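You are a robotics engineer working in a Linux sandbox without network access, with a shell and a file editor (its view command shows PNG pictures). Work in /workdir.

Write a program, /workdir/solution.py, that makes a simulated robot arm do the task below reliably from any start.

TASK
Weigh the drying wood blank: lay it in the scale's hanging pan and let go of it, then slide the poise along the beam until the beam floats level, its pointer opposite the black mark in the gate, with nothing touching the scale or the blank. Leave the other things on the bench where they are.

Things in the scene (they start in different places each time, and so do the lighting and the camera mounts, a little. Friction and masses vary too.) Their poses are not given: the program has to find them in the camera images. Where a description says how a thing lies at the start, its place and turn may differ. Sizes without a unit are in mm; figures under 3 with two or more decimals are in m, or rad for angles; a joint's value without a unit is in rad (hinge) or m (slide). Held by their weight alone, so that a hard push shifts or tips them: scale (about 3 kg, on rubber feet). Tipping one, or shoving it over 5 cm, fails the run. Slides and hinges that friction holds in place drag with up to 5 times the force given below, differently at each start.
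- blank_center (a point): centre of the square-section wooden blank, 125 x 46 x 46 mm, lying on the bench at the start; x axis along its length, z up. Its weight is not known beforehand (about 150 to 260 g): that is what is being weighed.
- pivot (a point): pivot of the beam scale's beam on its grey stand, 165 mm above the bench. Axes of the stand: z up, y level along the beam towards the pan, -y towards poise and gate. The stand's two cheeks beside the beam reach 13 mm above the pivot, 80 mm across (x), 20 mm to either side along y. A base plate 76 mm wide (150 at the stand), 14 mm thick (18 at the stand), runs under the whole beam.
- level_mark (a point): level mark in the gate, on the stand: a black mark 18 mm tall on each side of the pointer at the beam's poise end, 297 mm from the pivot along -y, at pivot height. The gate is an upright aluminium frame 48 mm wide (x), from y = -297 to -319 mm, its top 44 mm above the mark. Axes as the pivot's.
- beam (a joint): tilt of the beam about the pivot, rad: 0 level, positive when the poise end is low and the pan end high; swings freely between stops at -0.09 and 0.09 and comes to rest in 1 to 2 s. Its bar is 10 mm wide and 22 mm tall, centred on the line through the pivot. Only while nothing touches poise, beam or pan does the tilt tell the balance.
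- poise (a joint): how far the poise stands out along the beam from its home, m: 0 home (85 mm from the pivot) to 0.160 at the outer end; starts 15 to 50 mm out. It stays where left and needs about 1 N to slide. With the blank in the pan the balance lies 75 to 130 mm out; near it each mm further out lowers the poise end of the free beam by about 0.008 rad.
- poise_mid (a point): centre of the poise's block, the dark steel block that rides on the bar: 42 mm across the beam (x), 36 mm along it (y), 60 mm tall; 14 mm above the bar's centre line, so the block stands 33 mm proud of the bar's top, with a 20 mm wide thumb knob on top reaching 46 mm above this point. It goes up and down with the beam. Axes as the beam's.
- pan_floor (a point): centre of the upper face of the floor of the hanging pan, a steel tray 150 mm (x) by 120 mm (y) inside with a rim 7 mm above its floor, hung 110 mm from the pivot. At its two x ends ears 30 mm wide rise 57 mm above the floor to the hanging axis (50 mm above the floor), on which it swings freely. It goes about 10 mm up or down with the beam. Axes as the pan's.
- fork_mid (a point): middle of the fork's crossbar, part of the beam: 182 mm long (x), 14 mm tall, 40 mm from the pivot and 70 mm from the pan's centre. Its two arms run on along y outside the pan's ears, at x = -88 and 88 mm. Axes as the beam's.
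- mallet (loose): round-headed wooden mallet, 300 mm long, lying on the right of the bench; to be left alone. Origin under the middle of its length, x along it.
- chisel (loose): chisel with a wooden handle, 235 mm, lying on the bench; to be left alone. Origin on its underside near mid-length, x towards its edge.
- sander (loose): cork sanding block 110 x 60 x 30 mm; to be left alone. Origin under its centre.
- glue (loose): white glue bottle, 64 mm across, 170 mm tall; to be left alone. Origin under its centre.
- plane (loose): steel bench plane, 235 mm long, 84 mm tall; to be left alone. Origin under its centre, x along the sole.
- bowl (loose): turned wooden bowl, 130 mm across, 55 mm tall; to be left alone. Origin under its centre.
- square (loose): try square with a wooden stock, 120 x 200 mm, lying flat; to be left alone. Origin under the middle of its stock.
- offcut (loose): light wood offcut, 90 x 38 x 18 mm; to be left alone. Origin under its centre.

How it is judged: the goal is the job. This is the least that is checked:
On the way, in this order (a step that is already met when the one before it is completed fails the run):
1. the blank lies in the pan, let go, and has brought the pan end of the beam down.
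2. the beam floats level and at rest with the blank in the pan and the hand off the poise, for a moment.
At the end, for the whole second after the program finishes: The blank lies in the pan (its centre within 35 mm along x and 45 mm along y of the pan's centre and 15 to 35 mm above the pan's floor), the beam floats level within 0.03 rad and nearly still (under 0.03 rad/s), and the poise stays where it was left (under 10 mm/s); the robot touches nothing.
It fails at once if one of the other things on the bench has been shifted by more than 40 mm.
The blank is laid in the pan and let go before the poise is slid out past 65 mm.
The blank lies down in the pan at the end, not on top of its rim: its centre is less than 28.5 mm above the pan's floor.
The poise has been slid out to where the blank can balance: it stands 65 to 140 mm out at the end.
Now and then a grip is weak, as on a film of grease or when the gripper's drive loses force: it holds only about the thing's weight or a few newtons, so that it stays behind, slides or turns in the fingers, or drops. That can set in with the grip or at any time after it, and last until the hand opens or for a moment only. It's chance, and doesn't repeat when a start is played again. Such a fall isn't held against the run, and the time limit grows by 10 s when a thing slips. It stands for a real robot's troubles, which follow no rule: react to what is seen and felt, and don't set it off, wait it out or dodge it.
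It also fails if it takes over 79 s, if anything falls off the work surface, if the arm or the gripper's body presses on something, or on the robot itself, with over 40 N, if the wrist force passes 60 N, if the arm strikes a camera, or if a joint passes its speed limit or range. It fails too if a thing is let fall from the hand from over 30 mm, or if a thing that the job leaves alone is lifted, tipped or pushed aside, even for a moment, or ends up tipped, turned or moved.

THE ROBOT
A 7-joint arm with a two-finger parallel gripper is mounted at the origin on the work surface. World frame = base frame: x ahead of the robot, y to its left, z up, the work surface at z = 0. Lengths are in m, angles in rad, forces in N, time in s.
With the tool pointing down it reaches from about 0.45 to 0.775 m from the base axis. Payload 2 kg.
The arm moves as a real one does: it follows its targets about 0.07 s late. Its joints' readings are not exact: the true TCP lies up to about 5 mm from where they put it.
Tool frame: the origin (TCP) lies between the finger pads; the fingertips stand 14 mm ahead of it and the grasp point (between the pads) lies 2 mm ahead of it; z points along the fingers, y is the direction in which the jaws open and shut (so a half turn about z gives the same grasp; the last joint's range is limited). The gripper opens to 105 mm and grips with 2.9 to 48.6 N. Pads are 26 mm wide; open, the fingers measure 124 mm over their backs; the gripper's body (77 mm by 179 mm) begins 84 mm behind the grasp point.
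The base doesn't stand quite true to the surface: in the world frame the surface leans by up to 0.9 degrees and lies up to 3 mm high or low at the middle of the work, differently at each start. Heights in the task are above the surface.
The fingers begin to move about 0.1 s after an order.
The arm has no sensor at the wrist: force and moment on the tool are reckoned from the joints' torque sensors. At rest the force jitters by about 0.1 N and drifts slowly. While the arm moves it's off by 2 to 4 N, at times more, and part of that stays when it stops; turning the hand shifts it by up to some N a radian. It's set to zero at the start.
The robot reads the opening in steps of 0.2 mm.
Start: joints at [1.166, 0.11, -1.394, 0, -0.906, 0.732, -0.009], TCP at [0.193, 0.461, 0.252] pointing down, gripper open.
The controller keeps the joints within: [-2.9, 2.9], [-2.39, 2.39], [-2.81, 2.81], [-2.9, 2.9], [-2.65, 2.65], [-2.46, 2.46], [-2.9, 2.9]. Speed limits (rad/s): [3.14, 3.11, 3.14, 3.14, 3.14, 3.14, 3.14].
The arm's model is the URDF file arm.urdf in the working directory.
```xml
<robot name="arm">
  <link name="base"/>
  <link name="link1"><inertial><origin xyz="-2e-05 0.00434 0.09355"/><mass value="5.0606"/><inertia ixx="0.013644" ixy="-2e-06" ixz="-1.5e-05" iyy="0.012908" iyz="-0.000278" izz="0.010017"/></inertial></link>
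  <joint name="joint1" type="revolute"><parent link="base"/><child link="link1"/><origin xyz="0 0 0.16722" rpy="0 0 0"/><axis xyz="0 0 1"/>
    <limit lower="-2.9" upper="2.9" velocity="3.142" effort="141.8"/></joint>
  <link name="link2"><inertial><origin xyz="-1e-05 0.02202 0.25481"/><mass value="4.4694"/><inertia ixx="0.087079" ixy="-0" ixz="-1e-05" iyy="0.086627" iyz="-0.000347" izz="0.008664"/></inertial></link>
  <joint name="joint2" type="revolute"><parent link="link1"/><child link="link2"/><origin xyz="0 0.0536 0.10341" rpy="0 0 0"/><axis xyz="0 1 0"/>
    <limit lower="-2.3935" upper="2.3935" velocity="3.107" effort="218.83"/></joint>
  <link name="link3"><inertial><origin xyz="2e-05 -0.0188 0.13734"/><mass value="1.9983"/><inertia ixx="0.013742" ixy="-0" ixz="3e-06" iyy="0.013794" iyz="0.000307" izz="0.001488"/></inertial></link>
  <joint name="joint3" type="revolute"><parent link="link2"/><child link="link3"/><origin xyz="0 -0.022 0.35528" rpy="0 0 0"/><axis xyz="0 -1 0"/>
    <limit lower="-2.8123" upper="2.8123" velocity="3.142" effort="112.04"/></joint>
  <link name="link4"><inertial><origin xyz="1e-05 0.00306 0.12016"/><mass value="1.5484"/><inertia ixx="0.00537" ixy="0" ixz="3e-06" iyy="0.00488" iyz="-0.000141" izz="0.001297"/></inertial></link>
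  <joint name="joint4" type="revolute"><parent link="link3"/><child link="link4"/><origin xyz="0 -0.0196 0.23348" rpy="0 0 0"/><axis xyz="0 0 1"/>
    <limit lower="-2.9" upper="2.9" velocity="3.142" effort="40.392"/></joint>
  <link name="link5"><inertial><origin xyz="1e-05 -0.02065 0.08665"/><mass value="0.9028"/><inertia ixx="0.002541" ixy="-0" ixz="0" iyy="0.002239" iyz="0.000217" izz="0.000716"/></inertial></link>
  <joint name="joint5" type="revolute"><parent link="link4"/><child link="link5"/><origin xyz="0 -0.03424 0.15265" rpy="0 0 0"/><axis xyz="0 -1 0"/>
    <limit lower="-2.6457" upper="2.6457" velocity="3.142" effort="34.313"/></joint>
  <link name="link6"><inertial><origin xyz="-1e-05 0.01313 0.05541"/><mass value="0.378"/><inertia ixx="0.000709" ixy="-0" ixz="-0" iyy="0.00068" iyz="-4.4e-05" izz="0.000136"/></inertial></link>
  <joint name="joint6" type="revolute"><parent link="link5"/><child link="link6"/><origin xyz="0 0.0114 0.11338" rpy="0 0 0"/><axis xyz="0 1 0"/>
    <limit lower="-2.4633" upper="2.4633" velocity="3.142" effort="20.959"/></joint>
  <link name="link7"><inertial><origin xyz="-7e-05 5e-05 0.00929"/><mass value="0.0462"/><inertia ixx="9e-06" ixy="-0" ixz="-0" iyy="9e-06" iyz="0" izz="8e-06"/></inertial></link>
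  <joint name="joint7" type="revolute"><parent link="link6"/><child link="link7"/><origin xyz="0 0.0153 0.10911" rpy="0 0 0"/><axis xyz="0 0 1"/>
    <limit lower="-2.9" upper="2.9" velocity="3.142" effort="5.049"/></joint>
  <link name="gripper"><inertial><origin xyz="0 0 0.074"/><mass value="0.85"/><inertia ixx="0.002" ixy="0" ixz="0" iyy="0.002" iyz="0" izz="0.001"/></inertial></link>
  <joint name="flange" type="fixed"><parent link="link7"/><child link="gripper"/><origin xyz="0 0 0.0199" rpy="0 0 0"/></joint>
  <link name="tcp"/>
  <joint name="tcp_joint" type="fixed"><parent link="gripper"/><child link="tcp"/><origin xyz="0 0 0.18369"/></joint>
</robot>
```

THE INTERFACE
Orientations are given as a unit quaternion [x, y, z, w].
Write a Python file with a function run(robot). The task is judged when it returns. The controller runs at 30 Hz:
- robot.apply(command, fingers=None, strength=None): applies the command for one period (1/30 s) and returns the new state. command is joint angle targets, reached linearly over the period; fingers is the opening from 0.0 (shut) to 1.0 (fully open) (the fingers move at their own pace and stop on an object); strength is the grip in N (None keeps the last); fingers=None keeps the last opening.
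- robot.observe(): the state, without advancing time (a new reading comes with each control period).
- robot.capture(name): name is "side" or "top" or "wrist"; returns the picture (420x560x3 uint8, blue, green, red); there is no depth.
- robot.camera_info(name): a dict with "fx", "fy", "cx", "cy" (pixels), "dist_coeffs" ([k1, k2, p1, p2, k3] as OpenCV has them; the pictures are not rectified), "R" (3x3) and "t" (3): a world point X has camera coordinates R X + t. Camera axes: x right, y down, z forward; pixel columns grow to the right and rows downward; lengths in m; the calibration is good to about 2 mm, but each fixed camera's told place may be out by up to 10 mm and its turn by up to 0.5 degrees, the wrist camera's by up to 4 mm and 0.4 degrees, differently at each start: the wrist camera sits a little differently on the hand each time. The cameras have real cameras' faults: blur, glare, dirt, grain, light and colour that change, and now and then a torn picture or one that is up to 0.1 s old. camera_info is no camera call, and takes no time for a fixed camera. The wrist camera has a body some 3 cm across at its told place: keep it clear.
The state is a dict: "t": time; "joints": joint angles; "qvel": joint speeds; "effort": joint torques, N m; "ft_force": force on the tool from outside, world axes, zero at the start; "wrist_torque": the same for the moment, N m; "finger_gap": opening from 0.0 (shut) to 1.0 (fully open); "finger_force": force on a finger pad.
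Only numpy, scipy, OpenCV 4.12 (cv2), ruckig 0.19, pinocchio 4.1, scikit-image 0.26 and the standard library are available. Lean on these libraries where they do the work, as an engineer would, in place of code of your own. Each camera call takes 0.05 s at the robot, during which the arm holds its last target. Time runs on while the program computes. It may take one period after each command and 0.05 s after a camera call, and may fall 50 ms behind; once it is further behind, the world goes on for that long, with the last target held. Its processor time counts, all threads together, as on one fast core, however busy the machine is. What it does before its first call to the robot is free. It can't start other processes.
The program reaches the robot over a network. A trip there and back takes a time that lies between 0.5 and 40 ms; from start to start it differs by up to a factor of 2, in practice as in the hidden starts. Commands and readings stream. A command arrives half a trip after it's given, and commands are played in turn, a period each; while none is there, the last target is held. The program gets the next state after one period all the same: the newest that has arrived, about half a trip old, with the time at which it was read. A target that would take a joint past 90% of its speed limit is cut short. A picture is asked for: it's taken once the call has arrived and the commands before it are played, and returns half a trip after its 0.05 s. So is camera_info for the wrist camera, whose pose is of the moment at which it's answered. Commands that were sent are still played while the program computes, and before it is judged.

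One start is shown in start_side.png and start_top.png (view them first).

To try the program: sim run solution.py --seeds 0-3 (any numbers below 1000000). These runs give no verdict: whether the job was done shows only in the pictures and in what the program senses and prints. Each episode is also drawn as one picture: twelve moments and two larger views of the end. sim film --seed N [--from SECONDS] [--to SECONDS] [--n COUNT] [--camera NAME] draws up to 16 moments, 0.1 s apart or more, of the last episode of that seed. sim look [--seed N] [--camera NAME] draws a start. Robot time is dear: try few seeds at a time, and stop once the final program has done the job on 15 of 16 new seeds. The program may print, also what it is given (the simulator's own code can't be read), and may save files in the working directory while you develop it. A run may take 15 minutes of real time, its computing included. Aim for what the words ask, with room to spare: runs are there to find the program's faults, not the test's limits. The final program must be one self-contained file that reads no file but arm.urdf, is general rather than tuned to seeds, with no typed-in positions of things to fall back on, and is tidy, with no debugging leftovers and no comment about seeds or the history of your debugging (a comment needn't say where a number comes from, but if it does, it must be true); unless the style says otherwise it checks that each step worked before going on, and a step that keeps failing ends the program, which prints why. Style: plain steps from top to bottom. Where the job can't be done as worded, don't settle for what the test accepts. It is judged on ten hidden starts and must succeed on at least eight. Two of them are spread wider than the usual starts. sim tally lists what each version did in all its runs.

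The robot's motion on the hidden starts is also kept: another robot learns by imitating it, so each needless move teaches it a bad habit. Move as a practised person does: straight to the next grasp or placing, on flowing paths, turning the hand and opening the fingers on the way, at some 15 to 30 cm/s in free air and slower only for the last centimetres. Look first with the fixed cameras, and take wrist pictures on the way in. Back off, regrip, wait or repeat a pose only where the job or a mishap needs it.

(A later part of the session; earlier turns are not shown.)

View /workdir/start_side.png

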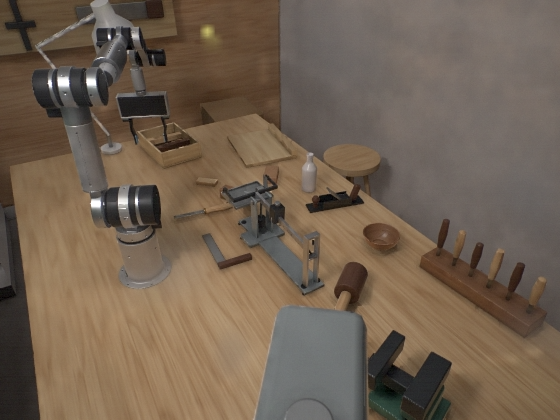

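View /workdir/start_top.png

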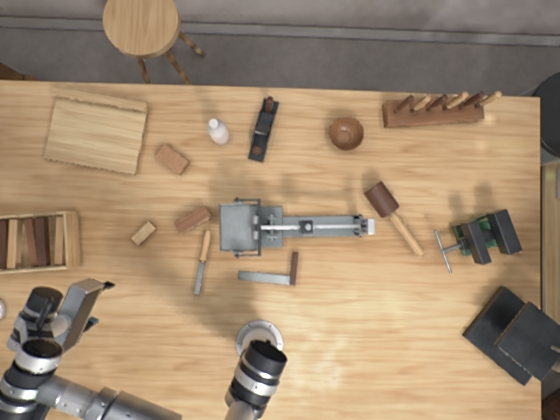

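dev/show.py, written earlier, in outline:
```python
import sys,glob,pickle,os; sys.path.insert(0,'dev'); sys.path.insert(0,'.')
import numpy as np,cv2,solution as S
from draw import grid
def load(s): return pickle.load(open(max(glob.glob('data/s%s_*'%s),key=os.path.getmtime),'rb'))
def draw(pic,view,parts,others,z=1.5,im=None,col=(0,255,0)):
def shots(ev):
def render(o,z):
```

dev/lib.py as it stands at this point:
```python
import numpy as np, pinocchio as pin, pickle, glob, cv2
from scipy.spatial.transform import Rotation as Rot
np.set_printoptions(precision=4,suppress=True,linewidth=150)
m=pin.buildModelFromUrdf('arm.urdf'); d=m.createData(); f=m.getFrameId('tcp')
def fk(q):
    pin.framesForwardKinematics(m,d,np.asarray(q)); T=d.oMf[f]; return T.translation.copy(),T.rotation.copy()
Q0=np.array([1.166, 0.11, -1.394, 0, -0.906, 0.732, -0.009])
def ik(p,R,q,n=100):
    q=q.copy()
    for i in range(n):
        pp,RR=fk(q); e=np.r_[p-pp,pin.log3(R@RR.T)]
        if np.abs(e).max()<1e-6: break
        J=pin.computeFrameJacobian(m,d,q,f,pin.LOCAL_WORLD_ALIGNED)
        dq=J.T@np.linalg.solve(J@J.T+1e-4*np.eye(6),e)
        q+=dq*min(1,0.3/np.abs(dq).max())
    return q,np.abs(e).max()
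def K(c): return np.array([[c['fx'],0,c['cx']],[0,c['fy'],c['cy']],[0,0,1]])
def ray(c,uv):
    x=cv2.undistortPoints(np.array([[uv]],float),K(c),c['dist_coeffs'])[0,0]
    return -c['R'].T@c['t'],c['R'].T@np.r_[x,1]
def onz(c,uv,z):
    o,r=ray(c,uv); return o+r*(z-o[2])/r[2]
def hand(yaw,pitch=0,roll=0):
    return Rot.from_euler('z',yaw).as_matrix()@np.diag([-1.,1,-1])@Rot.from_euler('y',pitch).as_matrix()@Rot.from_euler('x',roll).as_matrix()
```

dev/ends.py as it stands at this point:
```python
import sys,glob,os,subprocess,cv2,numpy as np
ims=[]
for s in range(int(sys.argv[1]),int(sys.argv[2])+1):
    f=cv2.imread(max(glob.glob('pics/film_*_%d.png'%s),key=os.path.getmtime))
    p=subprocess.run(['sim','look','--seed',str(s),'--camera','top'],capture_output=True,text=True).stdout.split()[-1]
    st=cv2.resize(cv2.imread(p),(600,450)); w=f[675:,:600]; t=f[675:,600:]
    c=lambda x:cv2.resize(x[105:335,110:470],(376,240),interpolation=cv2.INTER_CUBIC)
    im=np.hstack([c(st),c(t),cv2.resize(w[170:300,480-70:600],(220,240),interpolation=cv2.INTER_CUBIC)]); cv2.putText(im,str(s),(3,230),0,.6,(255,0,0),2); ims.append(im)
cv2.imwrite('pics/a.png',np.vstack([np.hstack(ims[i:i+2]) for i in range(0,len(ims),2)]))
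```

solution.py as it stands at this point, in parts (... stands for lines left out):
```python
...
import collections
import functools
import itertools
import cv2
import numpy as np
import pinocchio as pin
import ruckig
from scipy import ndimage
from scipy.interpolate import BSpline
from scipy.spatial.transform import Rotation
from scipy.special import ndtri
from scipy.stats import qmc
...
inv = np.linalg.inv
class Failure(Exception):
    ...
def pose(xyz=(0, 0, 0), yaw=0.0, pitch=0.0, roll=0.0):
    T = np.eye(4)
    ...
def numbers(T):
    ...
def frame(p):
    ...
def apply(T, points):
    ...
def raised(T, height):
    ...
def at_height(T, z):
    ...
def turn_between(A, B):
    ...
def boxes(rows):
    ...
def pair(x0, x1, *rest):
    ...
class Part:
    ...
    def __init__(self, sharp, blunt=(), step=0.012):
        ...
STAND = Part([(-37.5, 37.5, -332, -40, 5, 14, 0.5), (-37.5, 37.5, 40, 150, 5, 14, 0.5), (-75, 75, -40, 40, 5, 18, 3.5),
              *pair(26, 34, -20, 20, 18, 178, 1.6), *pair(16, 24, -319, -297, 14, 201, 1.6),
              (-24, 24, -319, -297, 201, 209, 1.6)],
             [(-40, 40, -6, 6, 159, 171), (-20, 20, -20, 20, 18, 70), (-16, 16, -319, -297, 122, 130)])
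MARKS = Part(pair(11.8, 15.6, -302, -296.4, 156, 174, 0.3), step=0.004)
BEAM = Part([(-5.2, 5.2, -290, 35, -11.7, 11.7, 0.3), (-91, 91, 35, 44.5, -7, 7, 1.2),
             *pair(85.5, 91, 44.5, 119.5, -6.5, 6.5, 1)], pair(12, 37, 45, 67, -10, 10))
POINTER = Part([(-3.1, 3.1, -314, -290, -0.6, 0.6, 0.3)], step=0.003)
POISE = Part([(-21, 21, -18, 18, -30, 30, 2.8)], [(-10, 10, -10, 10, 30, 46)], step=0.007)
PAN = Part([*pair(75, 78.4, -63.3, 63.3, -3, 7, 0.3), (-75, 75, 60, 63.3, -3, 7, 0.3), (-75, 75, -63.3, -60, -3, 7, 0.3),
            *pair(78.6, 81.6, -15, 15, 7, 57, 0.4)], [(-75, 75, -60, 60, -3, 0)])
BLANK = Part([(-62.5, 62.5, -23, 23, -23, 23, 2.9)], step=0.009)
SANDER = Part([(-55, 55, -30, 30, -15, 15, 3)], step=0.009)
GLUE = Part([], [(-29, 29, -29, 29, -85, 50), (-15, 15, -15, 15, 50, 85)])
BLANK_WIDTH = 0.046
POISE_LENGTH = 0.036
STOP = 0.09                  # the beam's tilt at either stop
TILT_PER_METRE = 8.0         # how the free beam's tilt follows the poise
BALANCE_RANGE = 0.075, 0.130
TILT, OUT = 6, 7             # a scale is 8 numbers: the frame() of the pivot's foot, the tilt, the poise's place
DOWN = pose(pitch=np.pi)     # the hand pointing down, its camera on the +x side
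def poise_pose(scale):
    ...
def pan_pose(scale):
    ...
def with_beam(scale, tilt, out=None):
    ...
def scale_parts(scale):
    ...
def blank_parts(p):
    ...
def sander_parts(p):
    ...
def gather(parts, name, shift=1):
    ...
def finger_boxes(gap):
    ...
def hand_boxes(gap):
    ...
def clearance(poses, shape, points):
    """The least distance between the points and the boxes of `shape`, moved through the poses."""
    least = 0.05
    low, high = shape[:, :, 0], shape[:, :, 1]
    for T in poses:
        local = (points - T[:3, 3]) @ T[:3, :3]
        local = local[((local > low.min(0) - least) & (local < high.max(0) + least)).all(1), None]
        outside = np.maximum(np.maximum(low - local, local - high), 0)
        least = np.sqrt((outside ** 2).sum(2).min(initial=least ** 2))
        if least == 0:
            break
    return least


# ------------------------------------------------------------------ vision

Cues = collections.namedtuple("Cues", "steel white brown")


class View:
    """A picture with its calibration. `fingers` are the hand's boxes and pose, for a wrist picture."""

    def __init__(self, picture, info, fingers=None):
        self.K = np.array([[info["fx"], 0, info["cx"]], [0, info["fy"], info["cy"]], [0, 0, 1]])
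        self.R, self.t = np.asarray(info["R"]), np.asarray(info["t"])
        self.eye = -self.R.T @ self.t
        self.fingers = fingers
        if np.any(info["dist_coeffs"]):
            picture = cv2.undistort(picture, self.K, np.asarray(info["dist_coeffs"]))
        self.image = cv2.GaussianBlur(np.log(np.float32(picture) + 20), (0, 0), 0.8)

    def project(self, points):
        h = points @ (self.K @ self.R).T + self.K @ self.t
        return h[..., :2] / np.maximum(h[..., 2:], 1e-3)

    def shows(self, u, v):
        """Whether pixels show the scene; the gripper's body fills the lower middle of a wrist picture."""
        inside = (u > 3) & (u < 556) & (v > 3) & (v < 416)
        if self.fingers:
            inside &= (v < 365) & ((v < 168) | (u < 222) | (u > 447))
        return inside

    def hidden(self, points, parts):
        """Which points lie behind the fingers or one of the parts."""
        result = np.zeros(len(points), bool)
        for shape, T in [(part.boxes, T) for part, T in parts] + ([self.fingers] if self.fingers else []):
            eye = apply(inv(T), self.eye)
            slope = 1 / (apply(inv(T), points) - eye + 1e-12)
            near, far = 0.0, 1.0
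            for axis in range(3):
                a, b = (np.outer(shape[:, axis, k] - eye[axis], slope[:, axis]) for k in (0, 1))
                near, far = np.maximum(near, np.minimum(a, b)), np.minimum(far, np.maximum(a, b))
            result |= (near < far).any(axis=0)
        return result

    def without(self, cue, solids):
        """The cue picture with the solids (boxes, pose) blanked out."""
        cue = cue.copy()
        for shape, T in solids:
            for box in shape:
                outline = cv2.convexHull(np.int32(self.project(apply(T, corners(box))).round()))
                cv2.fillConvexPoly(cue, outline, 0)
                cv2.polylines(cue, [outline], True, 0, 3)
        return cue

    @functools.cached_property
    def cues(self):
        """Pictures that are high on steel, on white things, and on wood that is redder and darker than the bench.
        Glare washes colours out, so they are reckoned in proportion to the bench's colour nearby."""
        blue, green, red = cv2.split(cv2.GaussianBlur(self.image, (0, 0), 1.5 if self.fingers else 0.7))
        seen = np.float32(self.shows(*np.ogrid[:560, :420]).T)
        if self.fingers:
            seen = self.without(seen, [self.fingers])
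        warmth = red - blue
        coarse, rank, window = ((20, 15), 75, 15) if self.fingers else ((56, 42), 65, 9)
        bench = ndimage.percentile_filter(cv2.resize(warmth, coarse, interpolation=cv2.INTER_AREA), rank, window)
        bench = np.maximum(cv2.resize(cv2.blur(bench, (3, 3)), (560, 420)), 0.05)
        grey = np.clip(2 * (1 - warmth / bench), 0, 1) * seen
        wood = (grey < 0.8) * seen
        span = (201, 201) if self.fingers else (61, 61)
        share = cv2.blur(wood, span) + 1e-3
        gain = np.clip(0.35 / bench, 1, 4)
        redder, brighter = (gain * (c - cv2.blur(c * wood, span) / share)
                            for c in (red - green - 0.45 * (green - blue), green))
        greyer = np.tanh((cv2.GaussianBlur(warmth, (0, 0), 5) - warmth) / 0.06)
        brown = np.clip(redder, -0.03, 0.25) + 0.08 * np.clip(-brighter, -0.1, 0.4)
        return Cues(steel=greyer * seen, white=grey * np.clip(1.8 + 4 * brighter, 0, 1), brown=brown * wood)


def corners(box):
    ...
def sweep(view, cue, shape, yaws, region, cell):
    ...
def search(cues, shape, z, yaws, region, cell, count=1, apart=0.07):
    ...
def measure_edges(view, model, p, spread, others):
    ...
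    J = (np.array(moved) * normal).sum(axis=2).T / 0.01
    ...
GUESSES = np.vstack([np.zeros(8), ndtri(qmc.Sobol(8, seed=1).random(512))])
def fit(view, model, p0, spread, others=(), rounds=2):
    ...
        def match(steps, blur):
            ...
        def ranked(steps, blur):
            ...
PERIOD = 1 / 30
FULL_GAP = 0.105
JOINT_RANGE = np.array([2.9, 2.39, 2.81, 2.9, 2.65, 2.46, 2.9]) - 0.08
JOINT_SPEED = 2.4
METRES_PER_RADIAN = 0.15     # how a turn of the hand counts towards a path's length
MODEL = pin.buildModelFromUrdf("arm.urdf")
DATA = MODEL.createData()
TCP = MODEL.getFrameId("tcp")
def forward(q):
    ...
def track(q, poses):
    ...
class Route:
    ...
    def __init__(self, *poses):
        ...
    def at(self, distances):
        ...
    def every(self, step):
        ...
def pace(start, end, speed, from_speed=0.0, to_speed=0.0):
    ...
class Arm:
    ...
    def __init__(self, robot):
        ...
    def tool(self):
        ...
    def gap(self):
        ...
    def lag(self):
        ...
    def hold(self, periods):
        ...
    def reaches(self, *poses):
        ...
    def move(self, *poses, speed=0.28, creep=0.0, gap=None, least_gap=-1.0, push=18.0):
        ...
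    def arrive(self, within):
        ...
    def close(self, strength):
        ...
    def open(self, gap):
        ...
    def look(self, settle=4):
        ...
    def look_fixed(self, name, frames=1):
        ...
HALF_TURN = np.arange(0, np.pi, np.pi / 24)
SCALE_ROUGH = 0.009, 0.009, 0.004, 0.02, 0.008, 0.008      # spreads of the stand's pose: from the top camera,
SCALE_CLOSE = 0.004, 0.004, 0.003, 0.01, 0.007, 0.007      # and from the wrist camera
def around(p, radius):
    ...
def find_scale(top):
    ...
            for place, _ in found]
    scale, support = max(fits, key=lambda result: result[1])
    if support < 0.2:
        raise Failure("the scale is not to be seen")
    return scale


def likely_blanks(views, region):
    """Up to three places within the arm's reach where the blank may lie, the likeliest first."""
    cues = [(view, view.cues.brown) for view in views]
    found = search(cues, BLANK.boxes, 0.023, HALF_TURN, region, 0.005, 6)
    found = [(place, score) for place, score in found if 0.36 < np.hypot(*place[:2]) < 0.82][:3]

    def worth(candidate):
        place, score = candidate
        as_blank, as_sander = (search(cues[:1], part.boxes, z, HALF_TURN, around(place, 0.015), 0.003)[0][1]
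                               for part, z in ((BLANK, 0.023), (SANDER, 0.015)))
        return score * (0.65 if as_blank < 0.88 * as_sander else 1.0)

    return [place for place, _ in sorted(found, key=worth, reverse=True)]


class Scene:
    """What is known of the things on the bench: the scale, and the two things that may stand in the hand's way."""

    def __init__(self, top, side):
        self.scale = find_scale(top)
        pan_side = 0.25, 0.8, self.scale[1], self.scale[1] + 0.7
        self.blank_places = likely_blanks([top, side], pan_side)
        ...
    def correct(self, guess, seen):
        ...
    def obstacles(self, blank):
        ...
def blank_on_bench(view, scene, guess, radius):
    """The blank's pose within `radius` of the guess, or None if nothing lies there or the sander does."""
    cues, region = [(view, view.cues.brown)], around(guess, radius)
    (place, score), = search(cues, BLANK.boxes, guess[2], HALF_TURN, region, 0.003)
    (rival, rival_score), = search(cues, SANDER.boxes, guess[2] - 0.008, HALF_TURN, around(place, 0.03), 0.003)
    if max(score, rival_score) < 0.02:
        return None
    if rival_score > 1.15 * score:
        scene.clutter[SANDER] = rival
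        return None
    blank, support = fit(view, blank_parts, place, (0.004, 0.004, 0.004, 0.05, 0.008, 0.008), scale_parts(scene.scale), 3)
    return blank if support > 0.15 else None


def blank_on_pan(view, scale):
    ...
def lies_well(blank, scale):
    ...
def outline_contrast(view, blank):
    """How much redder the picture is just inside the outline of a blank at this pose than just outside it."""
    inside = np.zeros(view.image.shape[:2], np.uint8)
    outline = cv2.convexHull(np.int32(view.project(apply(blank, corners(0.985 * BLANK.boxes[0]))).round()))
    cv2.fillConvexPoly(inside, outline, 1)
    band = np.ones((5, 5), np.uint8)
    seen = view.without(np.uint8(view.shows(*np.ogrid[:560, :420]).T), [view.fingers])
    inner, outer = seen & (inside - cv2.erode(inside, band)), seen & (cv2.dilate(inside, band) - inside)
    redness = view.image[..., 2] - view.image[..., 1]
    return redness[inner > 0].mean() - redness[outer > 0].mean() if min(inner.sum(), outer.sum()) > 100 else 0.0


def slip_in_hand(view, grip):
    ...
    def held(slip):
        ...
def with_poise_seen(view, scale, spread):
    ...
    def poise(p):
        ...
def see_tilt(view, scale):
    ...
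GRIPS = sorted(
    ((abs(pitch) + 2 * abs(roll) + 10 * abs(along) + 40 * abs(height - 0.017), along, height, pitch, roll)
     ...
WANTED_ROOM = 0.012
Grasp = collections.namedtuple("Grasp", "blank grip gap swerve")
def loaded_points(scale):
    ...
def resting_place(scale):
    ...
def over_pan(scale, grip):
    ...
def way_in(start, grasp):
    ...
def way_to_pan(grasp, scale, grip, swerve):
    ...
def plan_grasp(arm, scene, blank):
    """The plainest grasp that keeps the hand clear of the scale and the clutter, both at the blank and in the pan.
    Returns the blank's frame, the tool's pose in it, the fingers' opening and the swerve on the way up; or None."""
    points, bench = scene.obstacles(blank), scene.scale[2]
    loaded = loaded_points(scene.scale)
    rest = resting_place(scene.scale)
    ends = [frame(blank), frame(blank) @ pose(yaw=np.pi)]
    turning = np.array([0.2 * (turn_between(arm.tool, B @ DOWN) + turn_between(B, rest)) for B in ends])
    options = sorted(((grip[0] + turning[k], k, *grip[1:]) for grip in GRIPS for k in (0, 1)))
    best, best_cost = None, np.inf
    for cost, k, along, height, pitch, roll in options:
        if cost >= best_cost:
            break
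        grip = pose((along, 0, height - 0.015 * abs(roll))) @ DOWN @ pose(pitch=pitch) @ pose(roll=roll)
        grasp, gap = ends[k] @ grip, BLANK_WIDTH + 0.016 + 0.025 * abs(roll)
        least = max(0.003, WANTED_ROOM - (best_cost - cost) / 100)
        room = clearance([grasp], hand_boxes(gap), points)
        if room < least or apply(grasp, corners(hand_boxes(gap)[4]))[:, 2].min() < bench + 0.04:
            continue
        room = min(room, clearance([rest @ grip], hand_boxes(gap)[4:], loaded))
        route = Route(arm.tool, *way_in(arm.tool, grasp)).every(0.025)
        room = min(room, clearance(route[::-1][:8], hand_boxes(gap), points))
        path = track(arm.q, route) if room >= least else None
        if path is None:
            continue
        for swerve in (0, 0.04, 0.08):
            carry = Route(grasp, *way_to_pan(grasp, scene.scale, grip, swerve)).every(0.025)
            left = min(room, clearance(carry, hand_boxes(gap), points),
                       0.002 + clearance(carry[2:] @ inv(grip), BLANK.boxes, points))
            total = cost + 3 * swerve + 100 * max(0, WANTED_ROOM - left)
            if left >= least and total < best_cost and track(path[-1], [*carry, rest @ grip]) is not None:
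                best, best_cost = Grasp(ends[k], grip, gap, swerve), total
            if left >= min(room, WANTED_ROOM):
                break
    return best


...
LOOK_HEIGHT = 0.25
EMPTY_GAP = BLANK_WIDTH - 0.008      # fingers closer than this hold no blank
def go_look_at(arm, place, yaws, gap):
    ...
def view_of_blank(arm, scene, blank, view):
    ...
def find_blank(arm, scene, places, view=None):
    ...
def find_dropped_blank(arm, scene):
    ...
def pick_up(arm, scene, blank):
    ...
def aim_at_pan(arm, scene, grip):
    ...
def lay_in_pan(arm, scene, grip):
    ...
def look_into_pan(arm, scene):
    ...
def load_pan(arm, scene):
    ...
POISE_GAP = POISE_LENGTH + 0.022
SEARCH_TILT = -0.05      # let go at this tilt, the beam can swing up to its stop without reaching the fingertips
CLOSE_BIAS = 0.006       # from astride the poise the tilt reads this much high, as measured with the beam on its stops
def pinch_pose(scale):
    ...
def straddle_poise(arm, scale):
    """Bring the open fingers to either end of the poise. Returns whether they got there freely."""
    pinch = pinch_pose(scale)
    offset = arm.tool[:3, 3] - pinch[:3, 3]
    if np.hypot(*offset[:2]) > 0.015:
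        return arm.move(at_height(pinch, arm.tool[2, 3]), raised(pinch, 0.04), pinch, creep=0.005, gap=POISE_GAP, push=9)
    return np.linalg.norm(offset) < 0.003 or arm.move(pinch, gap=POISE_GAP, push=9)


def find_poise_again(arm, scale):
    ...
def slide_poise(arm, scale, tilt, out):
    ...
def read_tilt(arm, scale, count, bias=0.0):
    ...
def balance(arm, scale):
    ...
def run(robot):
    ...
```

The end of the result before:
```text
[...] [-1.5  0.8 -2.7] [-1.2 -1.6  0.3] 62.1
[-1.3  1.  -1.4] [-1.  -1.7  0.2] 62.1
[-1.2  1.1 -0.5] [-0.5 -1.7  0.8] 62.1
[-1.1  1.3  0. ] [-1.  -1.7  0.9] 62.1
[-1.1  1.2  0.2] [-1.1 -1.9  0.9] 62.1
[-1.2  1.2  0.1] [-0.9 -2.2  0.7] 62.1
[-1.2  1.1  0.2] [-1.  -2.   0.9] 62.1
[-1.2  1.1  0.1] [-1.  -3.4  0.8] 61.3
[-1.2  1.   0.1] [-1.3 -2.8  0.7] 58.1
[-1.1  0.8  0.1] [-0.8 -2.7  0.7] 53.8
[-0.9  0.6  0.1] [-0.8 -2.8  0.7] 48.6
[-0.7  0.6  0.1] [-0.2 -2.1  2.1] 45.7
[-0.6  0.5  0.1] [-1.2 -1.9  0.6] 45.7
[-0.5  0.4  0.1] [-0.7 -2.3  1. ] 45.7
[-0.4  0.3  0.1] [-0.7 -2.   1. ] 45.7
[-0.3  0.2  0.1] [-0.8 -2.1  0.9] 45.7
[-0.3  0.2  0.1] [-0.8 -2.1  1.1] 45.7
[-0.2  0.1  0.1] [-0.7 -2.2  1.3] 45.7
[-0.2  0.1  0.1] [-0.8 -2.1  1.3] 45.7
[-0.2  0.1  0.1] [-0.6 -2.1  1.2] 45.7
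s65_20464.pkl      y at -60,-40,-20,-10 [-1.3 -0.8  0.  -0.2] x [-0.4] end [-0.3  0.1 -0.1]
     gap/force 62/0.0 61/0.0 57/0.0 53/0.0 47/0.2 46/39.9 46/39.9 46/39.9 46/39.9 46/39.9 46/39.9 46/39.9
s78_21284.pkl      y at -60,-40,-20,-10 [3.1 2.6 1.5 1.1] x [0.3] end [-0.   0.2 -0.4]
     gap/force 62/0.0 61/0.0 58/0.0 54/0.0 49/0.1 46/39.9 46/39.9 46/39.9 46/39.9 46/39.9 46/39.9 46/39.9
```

```bash
cd /workdir && cat > dev/m3.py <<'E'
import sys; sys.path.insert(0,'dev')
from show import *
np.set_printoptions(precision=3,suppress=True,linewidth=200)
ev=load(6000); F=fixed(ev); V=[S.View(*x) for x in F]; o=shots(ev)[0]
sc=S.find_scale(V[0]); reg=(.25,.8,sc[1],sc[1]+.7)
for vs in ([V[0]],[V[1]],V):
    print([(p[[0,1,3]],round(s,3)) for p,s in S.search([(v,v.cues.brown) for v in vs],S.BLANK.boxes,.023,S.HALF_TURN,reg,.005,6)])
print(S.likely_blanks(V,reg))
v=o['view']; print(S.search([(v,v.cues.brown)],S.BLANK.boxes,.023,S.HALF_TURN,S.around((.58,.54),.04),.003),[e[4][1] for e in o['fits']])
c=lambda v:cv2.cvtColor(np.uint8(np.clip(v.cues.brown*900+70,0,255)),cv2.COLOR_GRAY2BGR)
cv2.imwrite('pics/a.png',grid([np.uint8(F[0][0]),np.uint8(F[1][0]),o['pic'],c(V[0]),c(V[1]),c(v)],3))
E
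python3 dev/m3.py; ls looks | sed 's/[0-9]\+/N/g' | sort | uniq -c
```

View /workdir/pics/a.png

```text
[(array([0.51 , 0.358, 1.309]), 0.036), (array([0.33 , 0.778, 2.88 ]), 0.029), (array([0.415, 0.778, 1.702]), 0.023), (array([0.595, 0.583, 1.44 ]), 0.022), (array([0.605, 0.653, 1.44 ]), 0.021), (array([0.255, 0.778, 0.393]), 0.019)]
[(array([0.725, 0.343, 0.654]), 0.048), (array([0.575, 0.548, 1.44 ]), 0.03), (array([0.725, 0.093, 1.047]), 0.028), (array([0.685, 0.283, 0.654]), 0.026), (array([0.78 , 0.388, 0.785]), 0.025), (array([0.64 , 0.223, 0.916]), 0.025)]
[(array([0.73 , 0.333, 0.654]), 0.051), (array([0.585, 0.538, 1.44 ]), 0.042), (array([0.51 , 0.358, 1.309]), 0.042), (array([0.33 , 0.778, 2.88 ]), 0.041), (array([0.6  , 0.623, 1.44 ]), 0.038), (array([0.415, 0.778, 1.702]), 0.034)]
[array([0.585, 0.538, 0.023, 1.44 , 0.   , 0.   ]), array([0.51 , 0.358, 0.023, 1.309, 0.   , 0.   ]), array([0.73 , 0.333, 0.023, 0.654, 0.   , 0.   ])]
[(array([0.585, 0.545, 0.023, 1.44 , 0.   , 0.   ]), 0.03211012855172157)] [0.4107085168361664]
    112 top_N.png
```

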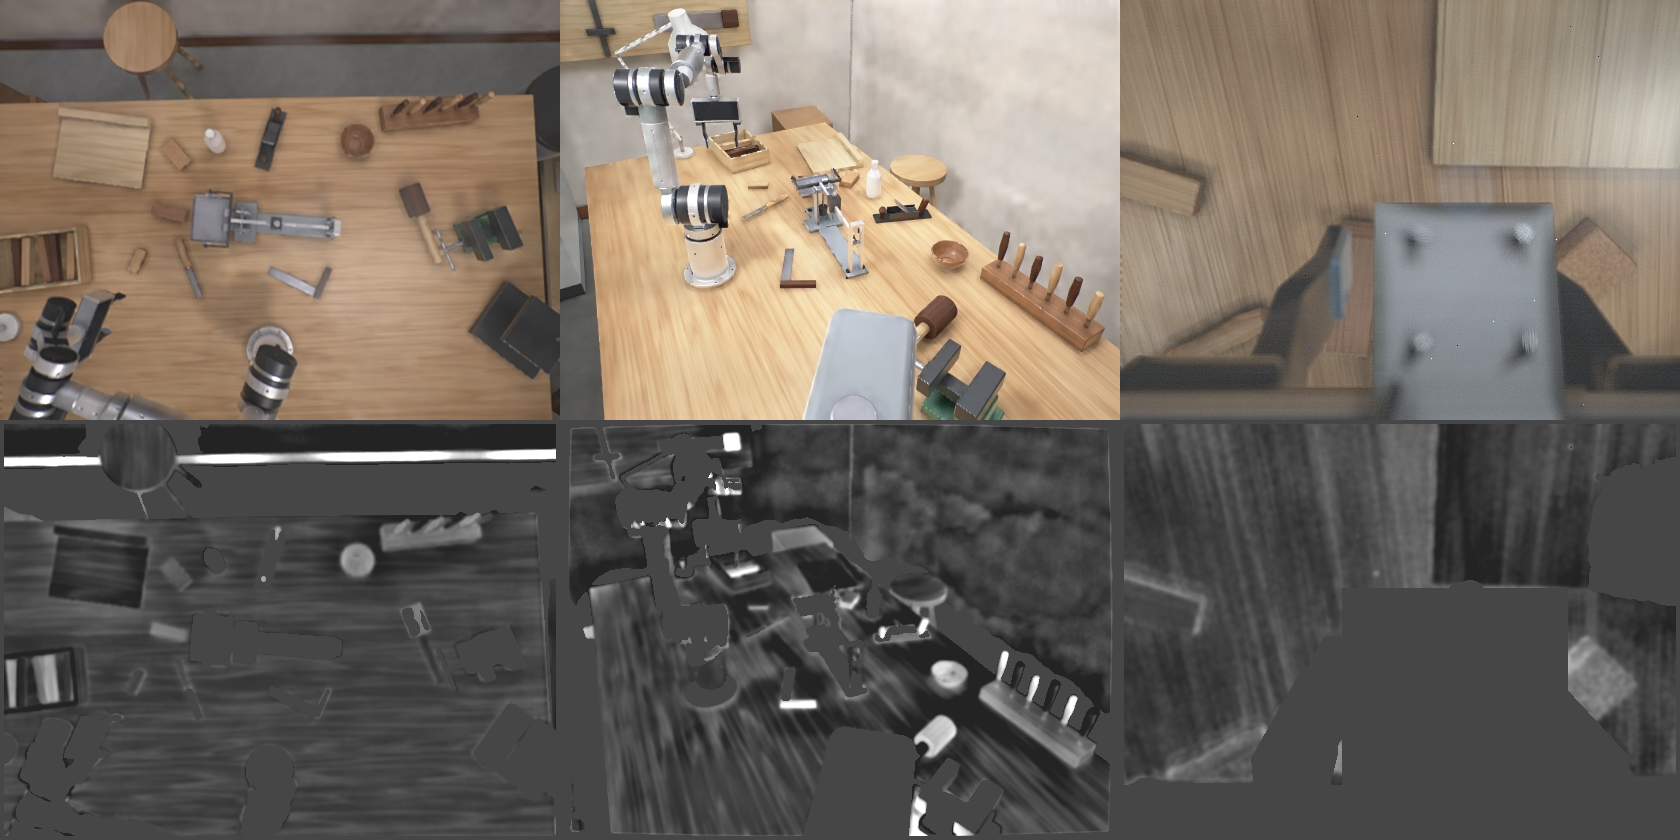

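```bash
cd /workdir && (for s in $(seq 0 111); do [ -f looks/side_$s.png ] || cp $(sim look --seed $s --camera side | awk '{print $NF}' | tail -1) looks/side_$s.png; done; rm -f pics/look_*.png; ls looks | wc -l); python3 - <<'E'
import sys; sys.path.insert(0,'dev')
from show import *
np.set_printoptions(precision=3,suppress=True,linewidth=200)
print(cv2.imread('looks/side_0.png').shape)
for s in (4,1,50,106,23,37,11,65,6000,6002):
    F=fixed(load(s)); print(s,*[np.r_[-i['R'].T@i['t'],i['R'][2],i['fx']] for _,i in F])
E
```

```text
224
(420, 560, 3)
4 [  0.423  -0.051   1.284   0.069   0.014  -0.998 343.507] [ -0.11   -1.234   1.026   0.369   0.74   -0.563 437.675]
1 [  0.426  -0.039   1.279   0.062   0.002  -0.998 343.507] [ -0.122  -1.208   1.008   0.393   0.728  -0.561 437.675]
50 [  0.452  -0.074   1.253   0.031   0.008  -0.999 343.507] [ -0.114  -1.216   0.999   0.381   0.737  -0.558 437.675]
106 [  0.407  -0.077   1.281   0.077   0.025  -0.997 343.507] [ -0.163  -1.223   0.985   0.42    0.725  -0.546 437.675]
23 [  0.428  -0.031   1.295   0.049  -0.017  -0.999 343.507] [ -0.156  -1.22    1.025   0.381   0.731  -0.566 437.675]
37 [  0.427  -0.013   1.263   0.077  -0.012  -0.997 343.507] [ -0.137  -1.204   1.021   0.386   0.731  -0.563 437.675]
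11 [  0.41   -0.044   1.287   0.072   0.008  -0.997 343.507] [ -0.132  -1.22    1.031   0.377   0.737  -0.561 437.675]
65 [  0.444  -0.05    1.26    0.044   0.006  -0.999 343.507] [ -0.139  -1.204   1.025   0.395   0.715  -0.576 437.675]
6000 [  0.432  -0.033   1.295   0.061  -0.01   -0.998 343.507] [ -0.152  -1.228   1.004   0.388   0.747  -0.54  437.675]
6002 [  0.439  -0.057   1.268   0.039  -0.002  -0.999 343.507] [ -0.15   -1.209   1.014   0.405   0.724  -0.558 437.675]
```

```bash
cd /workdir && cat > dev/sidecal.py <<'E'
import sys; sys.path.insert(0,'dev')
from show import *
import lib
D=pickle.load(open(sorted(glob.glob('data/p0_*'))[0],'rb')); c=D['top_i']; cs=fixed(load(11))[1][1]
L=pickle.load(open('data/layouts.pkl','rb')); T=[np.array(b[:2]) for p,b in L]
for s,uv in {11:(188.5,238),65:(207,238),76:(146.5,227)}.items(): T[s]=lib.onz(c,uv,.03)[:2]
out=[]
for s in range(112):
    top=cv2.imread('looks/top_%d.png'%s); side=cv2.imread('looks/side_%d.png'%s)
    sc=S.find_scale(S.View(top,c)); v=S.View(side,cs)
    F=[S.fit(v,S.scale_parts,sc+np.r_[dx,dy,0,0,0,0,0,0],(.01,.014,.002,.02,.004,.004,.001,.002)) for dx in(-.05,-.025,0,.025,.05) for dy in(-.07,-.035,0,.035,.07)]
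    p,sup=max(F,key=lambda r:r[1]); M=S.frame(p)@S.inv(S.frame(sc)); i=dict(cs); i['R']=cs['R']@M[:3,:3]; i['t']=cs['R']@M[:3,3]+cs['t']
    out.append((s,[(top,c),(side,i)],sc,T[s],sup))
print(np.sort([o[4] for o in out]).round(2))
for f in sorted(glob.glob('data/s*_*.pkl')):
    ev=pickle.load(open(f,'rb')); F=fixed(ev); n=f[6:-4]
    b=[e for e in ev if e[0]=='fit' and e[1]=='blank_parts' and e[2][2]<.06][0 if n[:3] in('202','201') else -1][4][0][:2]
    if n.startswith('6000'): b=np.array([.51,.358])
    if n=='11_19159': b=out[11][3]
    out.append((n,F,S.find_scale(S.View(*F[0])),b,1))
pickle.dump(out,open('data/fixedset.pkl','wb'))
E
OMP_NUM_THREADS=1 python3 dev/sidecal.py
cat > dev/r3.py <<'E'
import sys; sys.path.insert(0,'dev')
from show import *
D=pickle.load(open('data/fixedset.pkl','rb'))
bad=0
for s,F,sc,tr,sup in D:
    V=[S.View(*x) for x in F]
    try: P=S.likely_blanks(V,(.25,.8,sc[1],sc[1]+.7))
    except TypeError: P=S.likely_blanks(V,(.25,.8,sc[1],sc[1]+.7),sc)
    k=[i for i,p in enumerate(P) if np.linalg.norm(p[:2]-tr)<.045]
    if k[:1]!=[0]: bad+=1; print(s,k,round(sup,2),tr.round(2),[p[:2].round(2) for p in P])
print(bad,len(D))
E
OMP_NUM_THREADS=1 python3 dev/r3.py
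```

```text
[0.11 0.21 0.29 0.29 0.3  0.31 0.33 0.33 0.34 0.34 0.34 0.34 0.34 0.35 0.35 0.35 0.35 0.36 0.36 0.36 0.36 0.37 0.37 0.37 0.37 0.37 0.37 0.37 0.38
 0.38 0.38 0.38 0.38 0.38 0.38 0.38 0.38 0.38 0.38 0.39 0.39 0.39 0.39 0.39 0.39 0.39 0.39 0.39 0.39 0.39 0.39 0.39 0.39 0.39 0.39 0.4  0.4  0.4
 0.4  0.4  0.4  0.4  0.4  0.4  0.4  0.4  0.4  0.4  0.4  0.4  0.4  0.4  0.4  0.4  0.4  0.41 0.41 0.41 0.41 0.41 0.41 0.41 0.41 0.41 0.41 0.41 0.41
 0.41 0.41 0.41 0.41 0.42 0.42 0.42 0.42 0.42 0.42 0.42 0.42 0.42 0.42 0.42 0.42 0.42 0.42 0.43 0.43 0.43 0.43 0.43 0.44 0.45]
6000_22255 [1] 1 [0.51 0.36] [array([0.58, 0.54]), array([0.51, 0.36]), array([0.73, 0.33])]
1 130
```

```bash
cd /workdir && cat > dev/r4.py <<'E'
import sys; sys.path.insert(0,'dev')
from show import *
np.set_printoptions(precision=0,suppress=True,linewidth=200)
def sides(view,place):
    T=S.frame(place); box=S.BLANK.boxes[0]
    u,v=np.ogrid[:560,:420]; seen=np.uint8(view.shows(u,v).T)
    if view.fingers: seen=view.without(seen,[view.fingers])
    def mask(b):
        m=np.zeros((420,560),np.uint8); cv2.fillConvexPoly(m,cv2.convexHull(np.int32(view.project(S.apply(T,S.corners(b))).round())),1); return m&seen
    body=mask(box); out=[]
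    for ax in(0,1):
        for k in(0,1):
            b=box.copy(); b[ax,k]+=.015*(2*k-1); m=mask(b)&~body
            out.append(view.cues.brown[body>0].mean()-view.cues.brown[m>0].mean() if m.sum()>8 and body.any() else np.nan)
    return np.array(out)
if __name__=='__main__':
    D=pickle.load(open('data/fixedset.pkl','rb')); R=[]
    for s,F,sc,tr,sup in D:
        V=[S.View(*x) for x in F]
        for p in S.likely_blanks(V,(.25,.8,sc[1],sc[1]+.7)):
            cu=[(V[0],V[0].cues.brown)]
            (q,b),=S.search(cu,S.BLANK.boxes,.023,S.HALF_TURN,S.around(p,.015),.003)
            a=S.search(cu,S.SANDER.boxes,.015,S.HALF_TURN,S.around(p,.015),.003)[0][1]
            R.append((str(s),np.linalg.norm(p[:2]-tr)<.045,b,a,sides(V[0],q),p))
    for t in(1,0):
        X=[r for r in R if r[1]==t and (t or r[2]>.88*r[3])]
        print('true' if t else 'false(not sander)',len(X),np.percentile([np.nanmin(r[4])*1000 for r in X],[0,2,5,10,25,50,75,90,95,100]))
    for r in R:
        if r[0].startswith('6000') or r[1] and np.nanmin(r[4])<.015: print(r[0],r[1],'%.3f %.3f'%r[2:4],r[4]*1000)
    print('wrist')
    for f in sorted(glob.glob('data/s*_*.pkl')):
        for o in shots(pickle.load(open(f,'rb'))):
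            for e in o['fits']:
                if e[1]=='blank_parts' and e[2][2]<.06: print(f[5:],'sup %.2f'%e[4][1],sides(o['view'],e[4][0])*1000)
E
OMP_NUM_THREADS=1 python3 dev/r4.py
```

```text
true 130 [ 16.  22.  30.  40.  56.  68.  84.  97. 105. 124.]
false(not sander) 195 [-97. -61. -54. -46. -33. -17.   4.  13.  20.  46.]
6000_22255 False 0.022 0.020 [13.  5. 56. 10.]
6000_22255 True 0.039 0.031 [54. 46. 48. 42.]
6000_22255 False 0.014 0.021 [22. 20. 25.  6.]
wrist
s106_19463.pkl sup 0.78 [48. nan 80. 66.]
s11_19159.pkl sup 0.30 [ 1.  2. -5. 14.]
s11_19159.pkl sup 0.26 [ 1. -9. -9. 17.]
s11_19159.pkl sup 0.19 [ 4.  0. -3. -3.]
s11_19159.pkl sup 0.16 [4. 8. 8. 8.]
s11_19159.pkl sup 0.40 [-17.  -5.   4.   2.]
s11_19159.pkl sup 0.23 [20. -2. -3. 22.]
s11_19159.pkl sup 0.18 [11. -2. -2. 22.]
s11_19159.pkl sup 0.27 [ 1. -7. -5. 13.]
s11_19159.pkl sup 0.31 [ 0.  2. -3. 17.]
s11_19159.pkl sup 0.40 [0. 8. 5. 4.]
s11_19159.pkl sup 0.29 [ 0.  6. -1.  8.]
s11_19159.pkl sup 0.26 [-10.  -2.  -2.  11.]
s11_19159.pkl sup 0.25 [  0.  -6. -12.  17.]
s11_19159.pkl sup 0.32 [ 2.  1. -2. 14.]
s11_19159.pkl sup 0.13 [-1.  3. -2. 10.]
s11_19159.pkl sup 0.21 [ 6. 10.  7. 11.]
s11_19159.pkl sup 0.27 [ 4.  6. -2. 15.]
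s11_19159.pkl sup 0.18 [ 41. -31.  63.  41.]
s11_19159.pkl sup 0.44 [63. 66. nan 61.]
s11_20393.pkl sup 0.61 [79. 53. 67. 71.]
s1_18931.pkl sup 0.39 [ 75. 112. 118. 101.]
s200_21023.pkl sup 0.46 [120.  70.  73. 117.]
s201_21008.pkl sup 0.32 [102.  30.  75. 106.]
s201_21243.pkl sup 0.38 [ 98.  nan  73. 104.]
s202_21025.pkl sup 0.57 [ 46.  99. 122.  97.]
s202_21191.pkl sup 0.57 [ 46.  90. 122.  98.]
s202_21191.pkl sup 0.57 [ nan 125. 119. 116.]
s203_21045.pkl sup 0.30 [46. 85. 77. 81.]
s203_21045.pkl sup 0.41 [69. 81. 86. 86.]
s23_20232.pkl sup 0.39 [ 98.  nan  85. 117.]
s37_20319.pkl sup 0.55 [ 90.  nan 103.  98.]
s4_18736.pkl sup 0.53 [43. 80. 94. 84.]
s50_19332.pkl sup 0.35 [80. nan 66. 12.]
s50_19332.pkl sup 0.37 [68. 19. 66. 13.]
s50_19332.pkl sup 0.44 [88. 26. 80. 72.]
s6000_22255.pkl sup 0.41 [ 7. 37. 62. 19.]
s6000_22255.pkl sup 0.43 [ 7. nan 64. 17.]
s6000_22255.pkl sup 0.41 [ 2. nan 64. 16.]
s6000_22255.pkl sup 0.42 [37.  3. 64. 16.]
s6000_22255.pkl sup 0.43 [34.  1. 64. 17.]
s6002_22304.pkl sup 0.50 [44. 98. 98. 92.]
s65_20464.pkl sup 0.47 [41. 12. 27. 29.]
s78_21284.pkl sup 0.37 [120.  74. 113. 109.]
```

```bash
cd /workdir && python3 - <<'E'
import sys; sys.path.insert(0,'dev')
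from show import *
ims=[]
for s,ii in ((50,(0,1,2)),(65,(0,)),(201,(0,))):
    sh=shots(load(s))
    for i in ii: ims.append(render(sh[i],1.1))
v=shots(load(65))[0]['view']; ims.append(cv2.resize(cv2.cvtColor(np.uint8(np.clip(v.cues.brown*900+70,0,255)),cv2.COLOR_GRAY2BGR),None,fx=1.1,fy=1.1)[:352])
cv2.imwrite('pics/a.png',grid(ims,3))
E
```

View /workdir/pics/a.png

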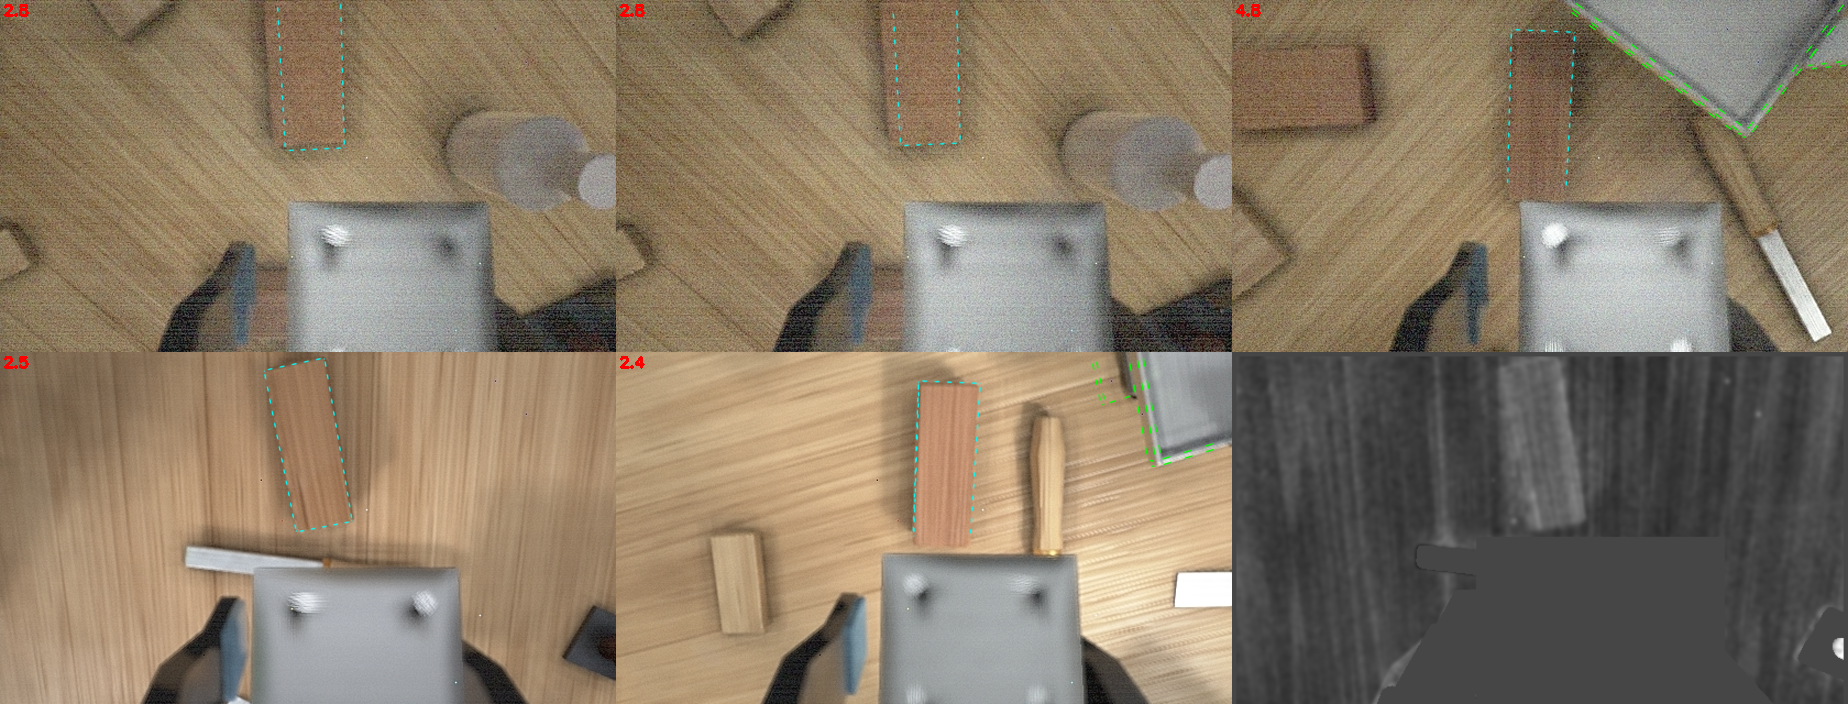

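```bash
cd /workdir && cp solution.py dev/v11.py && python3 - <<'E'
s=open('solution.py').read()
def rep(a,b):
    global s
    assert s.count(a)==1,a
    s=s.replace(a,b)
rep('''    @functools.cached_property
    def cues(self):''','''    @functools.cached_property
    def seen(self):
        """A mask of the pixels that show the scene and not the hand."""
        return self.without(np.uint8(self.shows(*np.ogrid[:560, :420]).T), [self.fingers] if self.fingers else [])

    def outline(self, box, T):
        return cv2.convexHull(np.int32(self.project(apply(T, corners(box))).round()))

    def silhouette(self, box, T):
        return cv2.fillConvexPoly(np.zeros_like(self.seen), self.outline(box, T), 1)

    @functools.cached_property
    def cues(self):''')
rep('''                outline = cv2.convexHull(np.int32(self.project(apply(T, corners(box))).round()))
                cv2.fillConvexPoly(cue, outline, 0)''','''                outline = self.outline(box, T)
                cv2.fillConvexPoly(cue, outline, 0)''')
rep('''        seen = np.float32(self.shows(*np.ogrid[:560, :420]).T)
        if self.fingers:
            seen = self.without(seen, [self.fingers])
''','''        seen = np.float32(self.seen)
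''')
a=s.index('def likely_blanks'); b=s.index('class Scene')
s=s[:a]+'''def weakest_side(view, place):
    """How much browner a blank at this place is than what lies beside it, on the side where it stands out least.
    A block stands out all round; a streak of grain, or the bench beside something pale, does not."""
    body = (view.silhouette(BLANK.boxes[0], frame(place)) & view.seen) > 0
    contrasts = []
    for axis, side in np.ndindex(2, 2):
        grown = BLANK.boxes[0].copy()
        grown[axis, side] += 0.015 * (2 * side - 1)
        band = ((view.silhouette(grown, frame(place)) & view.seen) > 0) & ~body
        if band.sum() > 0.05 * body.sum() > 0:
            contrasts.append(view.cues.brown[body].mean() - view.cues.brown[band].mean())
    return min(contrasts, default=0.0)


def likely_blanks(views, region):
    """Up to three places within the arm's reach where the blank may lie, the likeliest first."""
    cues = [(view, view.cues.brown) for view in views]
    found = search(cues, BLANK.boxes, 0.023, HALF_TURN, region, 0.005, 6)
    found = [(place, score) for place, score in found if 0.36 < np.hypot(*place[:2]) < 0.82][:4]

    def worth(candidate):
        place, score = candidate
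        (blank, as_blank), (_, as_sander) = (search(cues[:1], part.boxes, z, HALF_TURN, around(place, 0.015), 0.003)[0]
                                             for part, z in ((BLANK, 0.023), (SANDER, 0.015)))
        return (score + 0.5 * max(weakest_side(views[0], blank), 0)) * (0.6 if as_blank < 0.88 * as_sander else 1.0)

    return [place for place, _ in sorted(found, key=worth, reverse=True)[:3]]


'''+s[b:]
rep('''    return blank if support > 0.15 else None''','''    return blank if support > 0.15 and weakest_side(view, blank) > 0.01 else None''')
a=s.index('    inside = np.zeros(view.image.shape[:2], np.uint8)'); b=s.index('    redness = view.image')
s=s[:a]+'''    inside, band = view.silhouette(0.985 * BLANK.boxes[0], blank), np.ones((5, 5), np.uint8)
    inner, outer = view.seen & (inside - cv2.erode(inside, band)), view.seen & (cv2.dilate(inside, band) - inside)
'''+s[b:]
rep('''        room = min(room, clearance(route[::-1][:8], hand_boxes(gap), points))
''','''        descent = route[::-1][:8]
        room = min(room, clearance(descent, hand_boxes(gap), points))
''')
rep('''                best, best_cost = Grasp(ends[k], grip, gap, swerve), total
''','''                # The fingers open wider where they have room to spare, for the wrist camera's error.
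                spare = np.clip(clearance(descent, finger_boxes(gap), points) - WANTED_ROOM, 0, 0.006)
                best, best_cost = Grasp(ends[k], grip, gap + 2 * spare, swerve), total
''')
rep('''        return arm.move(at_height(pinch, arm.tool[2, 3]), raised(pinch, 0.04), pinch, creep=0.005, gap=POISE_GAP, push=9)
''','''        way = at_height(pinch, arm.tool[2, 3]), raised(pinch, 0.04), pinch
        return arm.move(*way, creep=0.005, gap=POISE_GAP + 0.008, push=9)
''')
open('solution.py','w').write(s)
E
export OMP_NUM_THREADS=1; python3 dev/r3.py; cat > dev/r5.py <<'E'
import sys,time; sys.path.insert(0,'dev')
from show import *
np.set_printoptions(precision=3,suppress=True,linewidth=200)
for f in sorted(glob.glob('data/s*_*.pkl')):
    ev=pickle.load(open(f,'rb')); t=time.process_time(); sc=S.Scene(*[S.View(*x) for x in fixed(ev)]); t=time.process_time()-t; line=f[5:]+' %.2fs'%t
    for o in shots(ev):
        for e in o['fits']:
            if e[1]=='blank_parts' and e[2][2]<.06:
                r=S.blank_on_bench(o['view'],sc,e[2],.04); line+=' | '+('None' if r is None else '%s %.3f'%(r[:2],S.weakest_side(o['view'],r)))
    print(line)
E
python3 dev/r5.py; awk 'length>122{print FILENAME": "FNR": "length}' solution.py
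```

```text
0 130
s106_19463.pkl 0.76s | [0.562 0.224] 0.055
s11_19159.pkl 0.64s | None | None | None | None | None | None | None | None | None | None | None | None | None | None | None | None | None | [0.402 0.301] 0.055 | [0.405 0.309] 0.060
s11_20393.pkl 0.64s | [0.4   0.302] 0.067
s1_18931.pkl 0.64s | [0.445 0.231] 0.098
s200_21023.pkl 0.65s | [0.394 0.451] 0.073
s201_21008.pkl 0.49s | [0.442 0.234] 0.075
s201_21243.pkl 0.70s | [0.442 0.234] 0.075
s202_21025.pkl 0.67s | [0.386 0.368] 0.097
s202_21191.pkl 0.70s | [0.386 0.368] 0.092 | [0.455 0.244] 0.116
s203_21045.pkl 0.76s | [0.401 0.387] 0.080 | [0.396 0.384] 0.082
s23_20232.pkl 0.81s | [0.487 0.252] 0.086
s37_20319.pkl 0.75s | [0.613 0.245] 0.090
s4_18736.pkl 0.56s | [0.505 0.347] 0.080
s50_19332.pkl 0.46s | None | None | [0.527 0.229] 0.072
s6000_22255.pkl 0.46s | None | None | None | None | None
s6002_22304.pkl 0.66s | [0.457 0.371] 0.094
s65_20464.pkl 0.63s | [0.38  0.207] 0.028
s78_21284.pkl 0.65s | [0.417 0.238] 0.109
```

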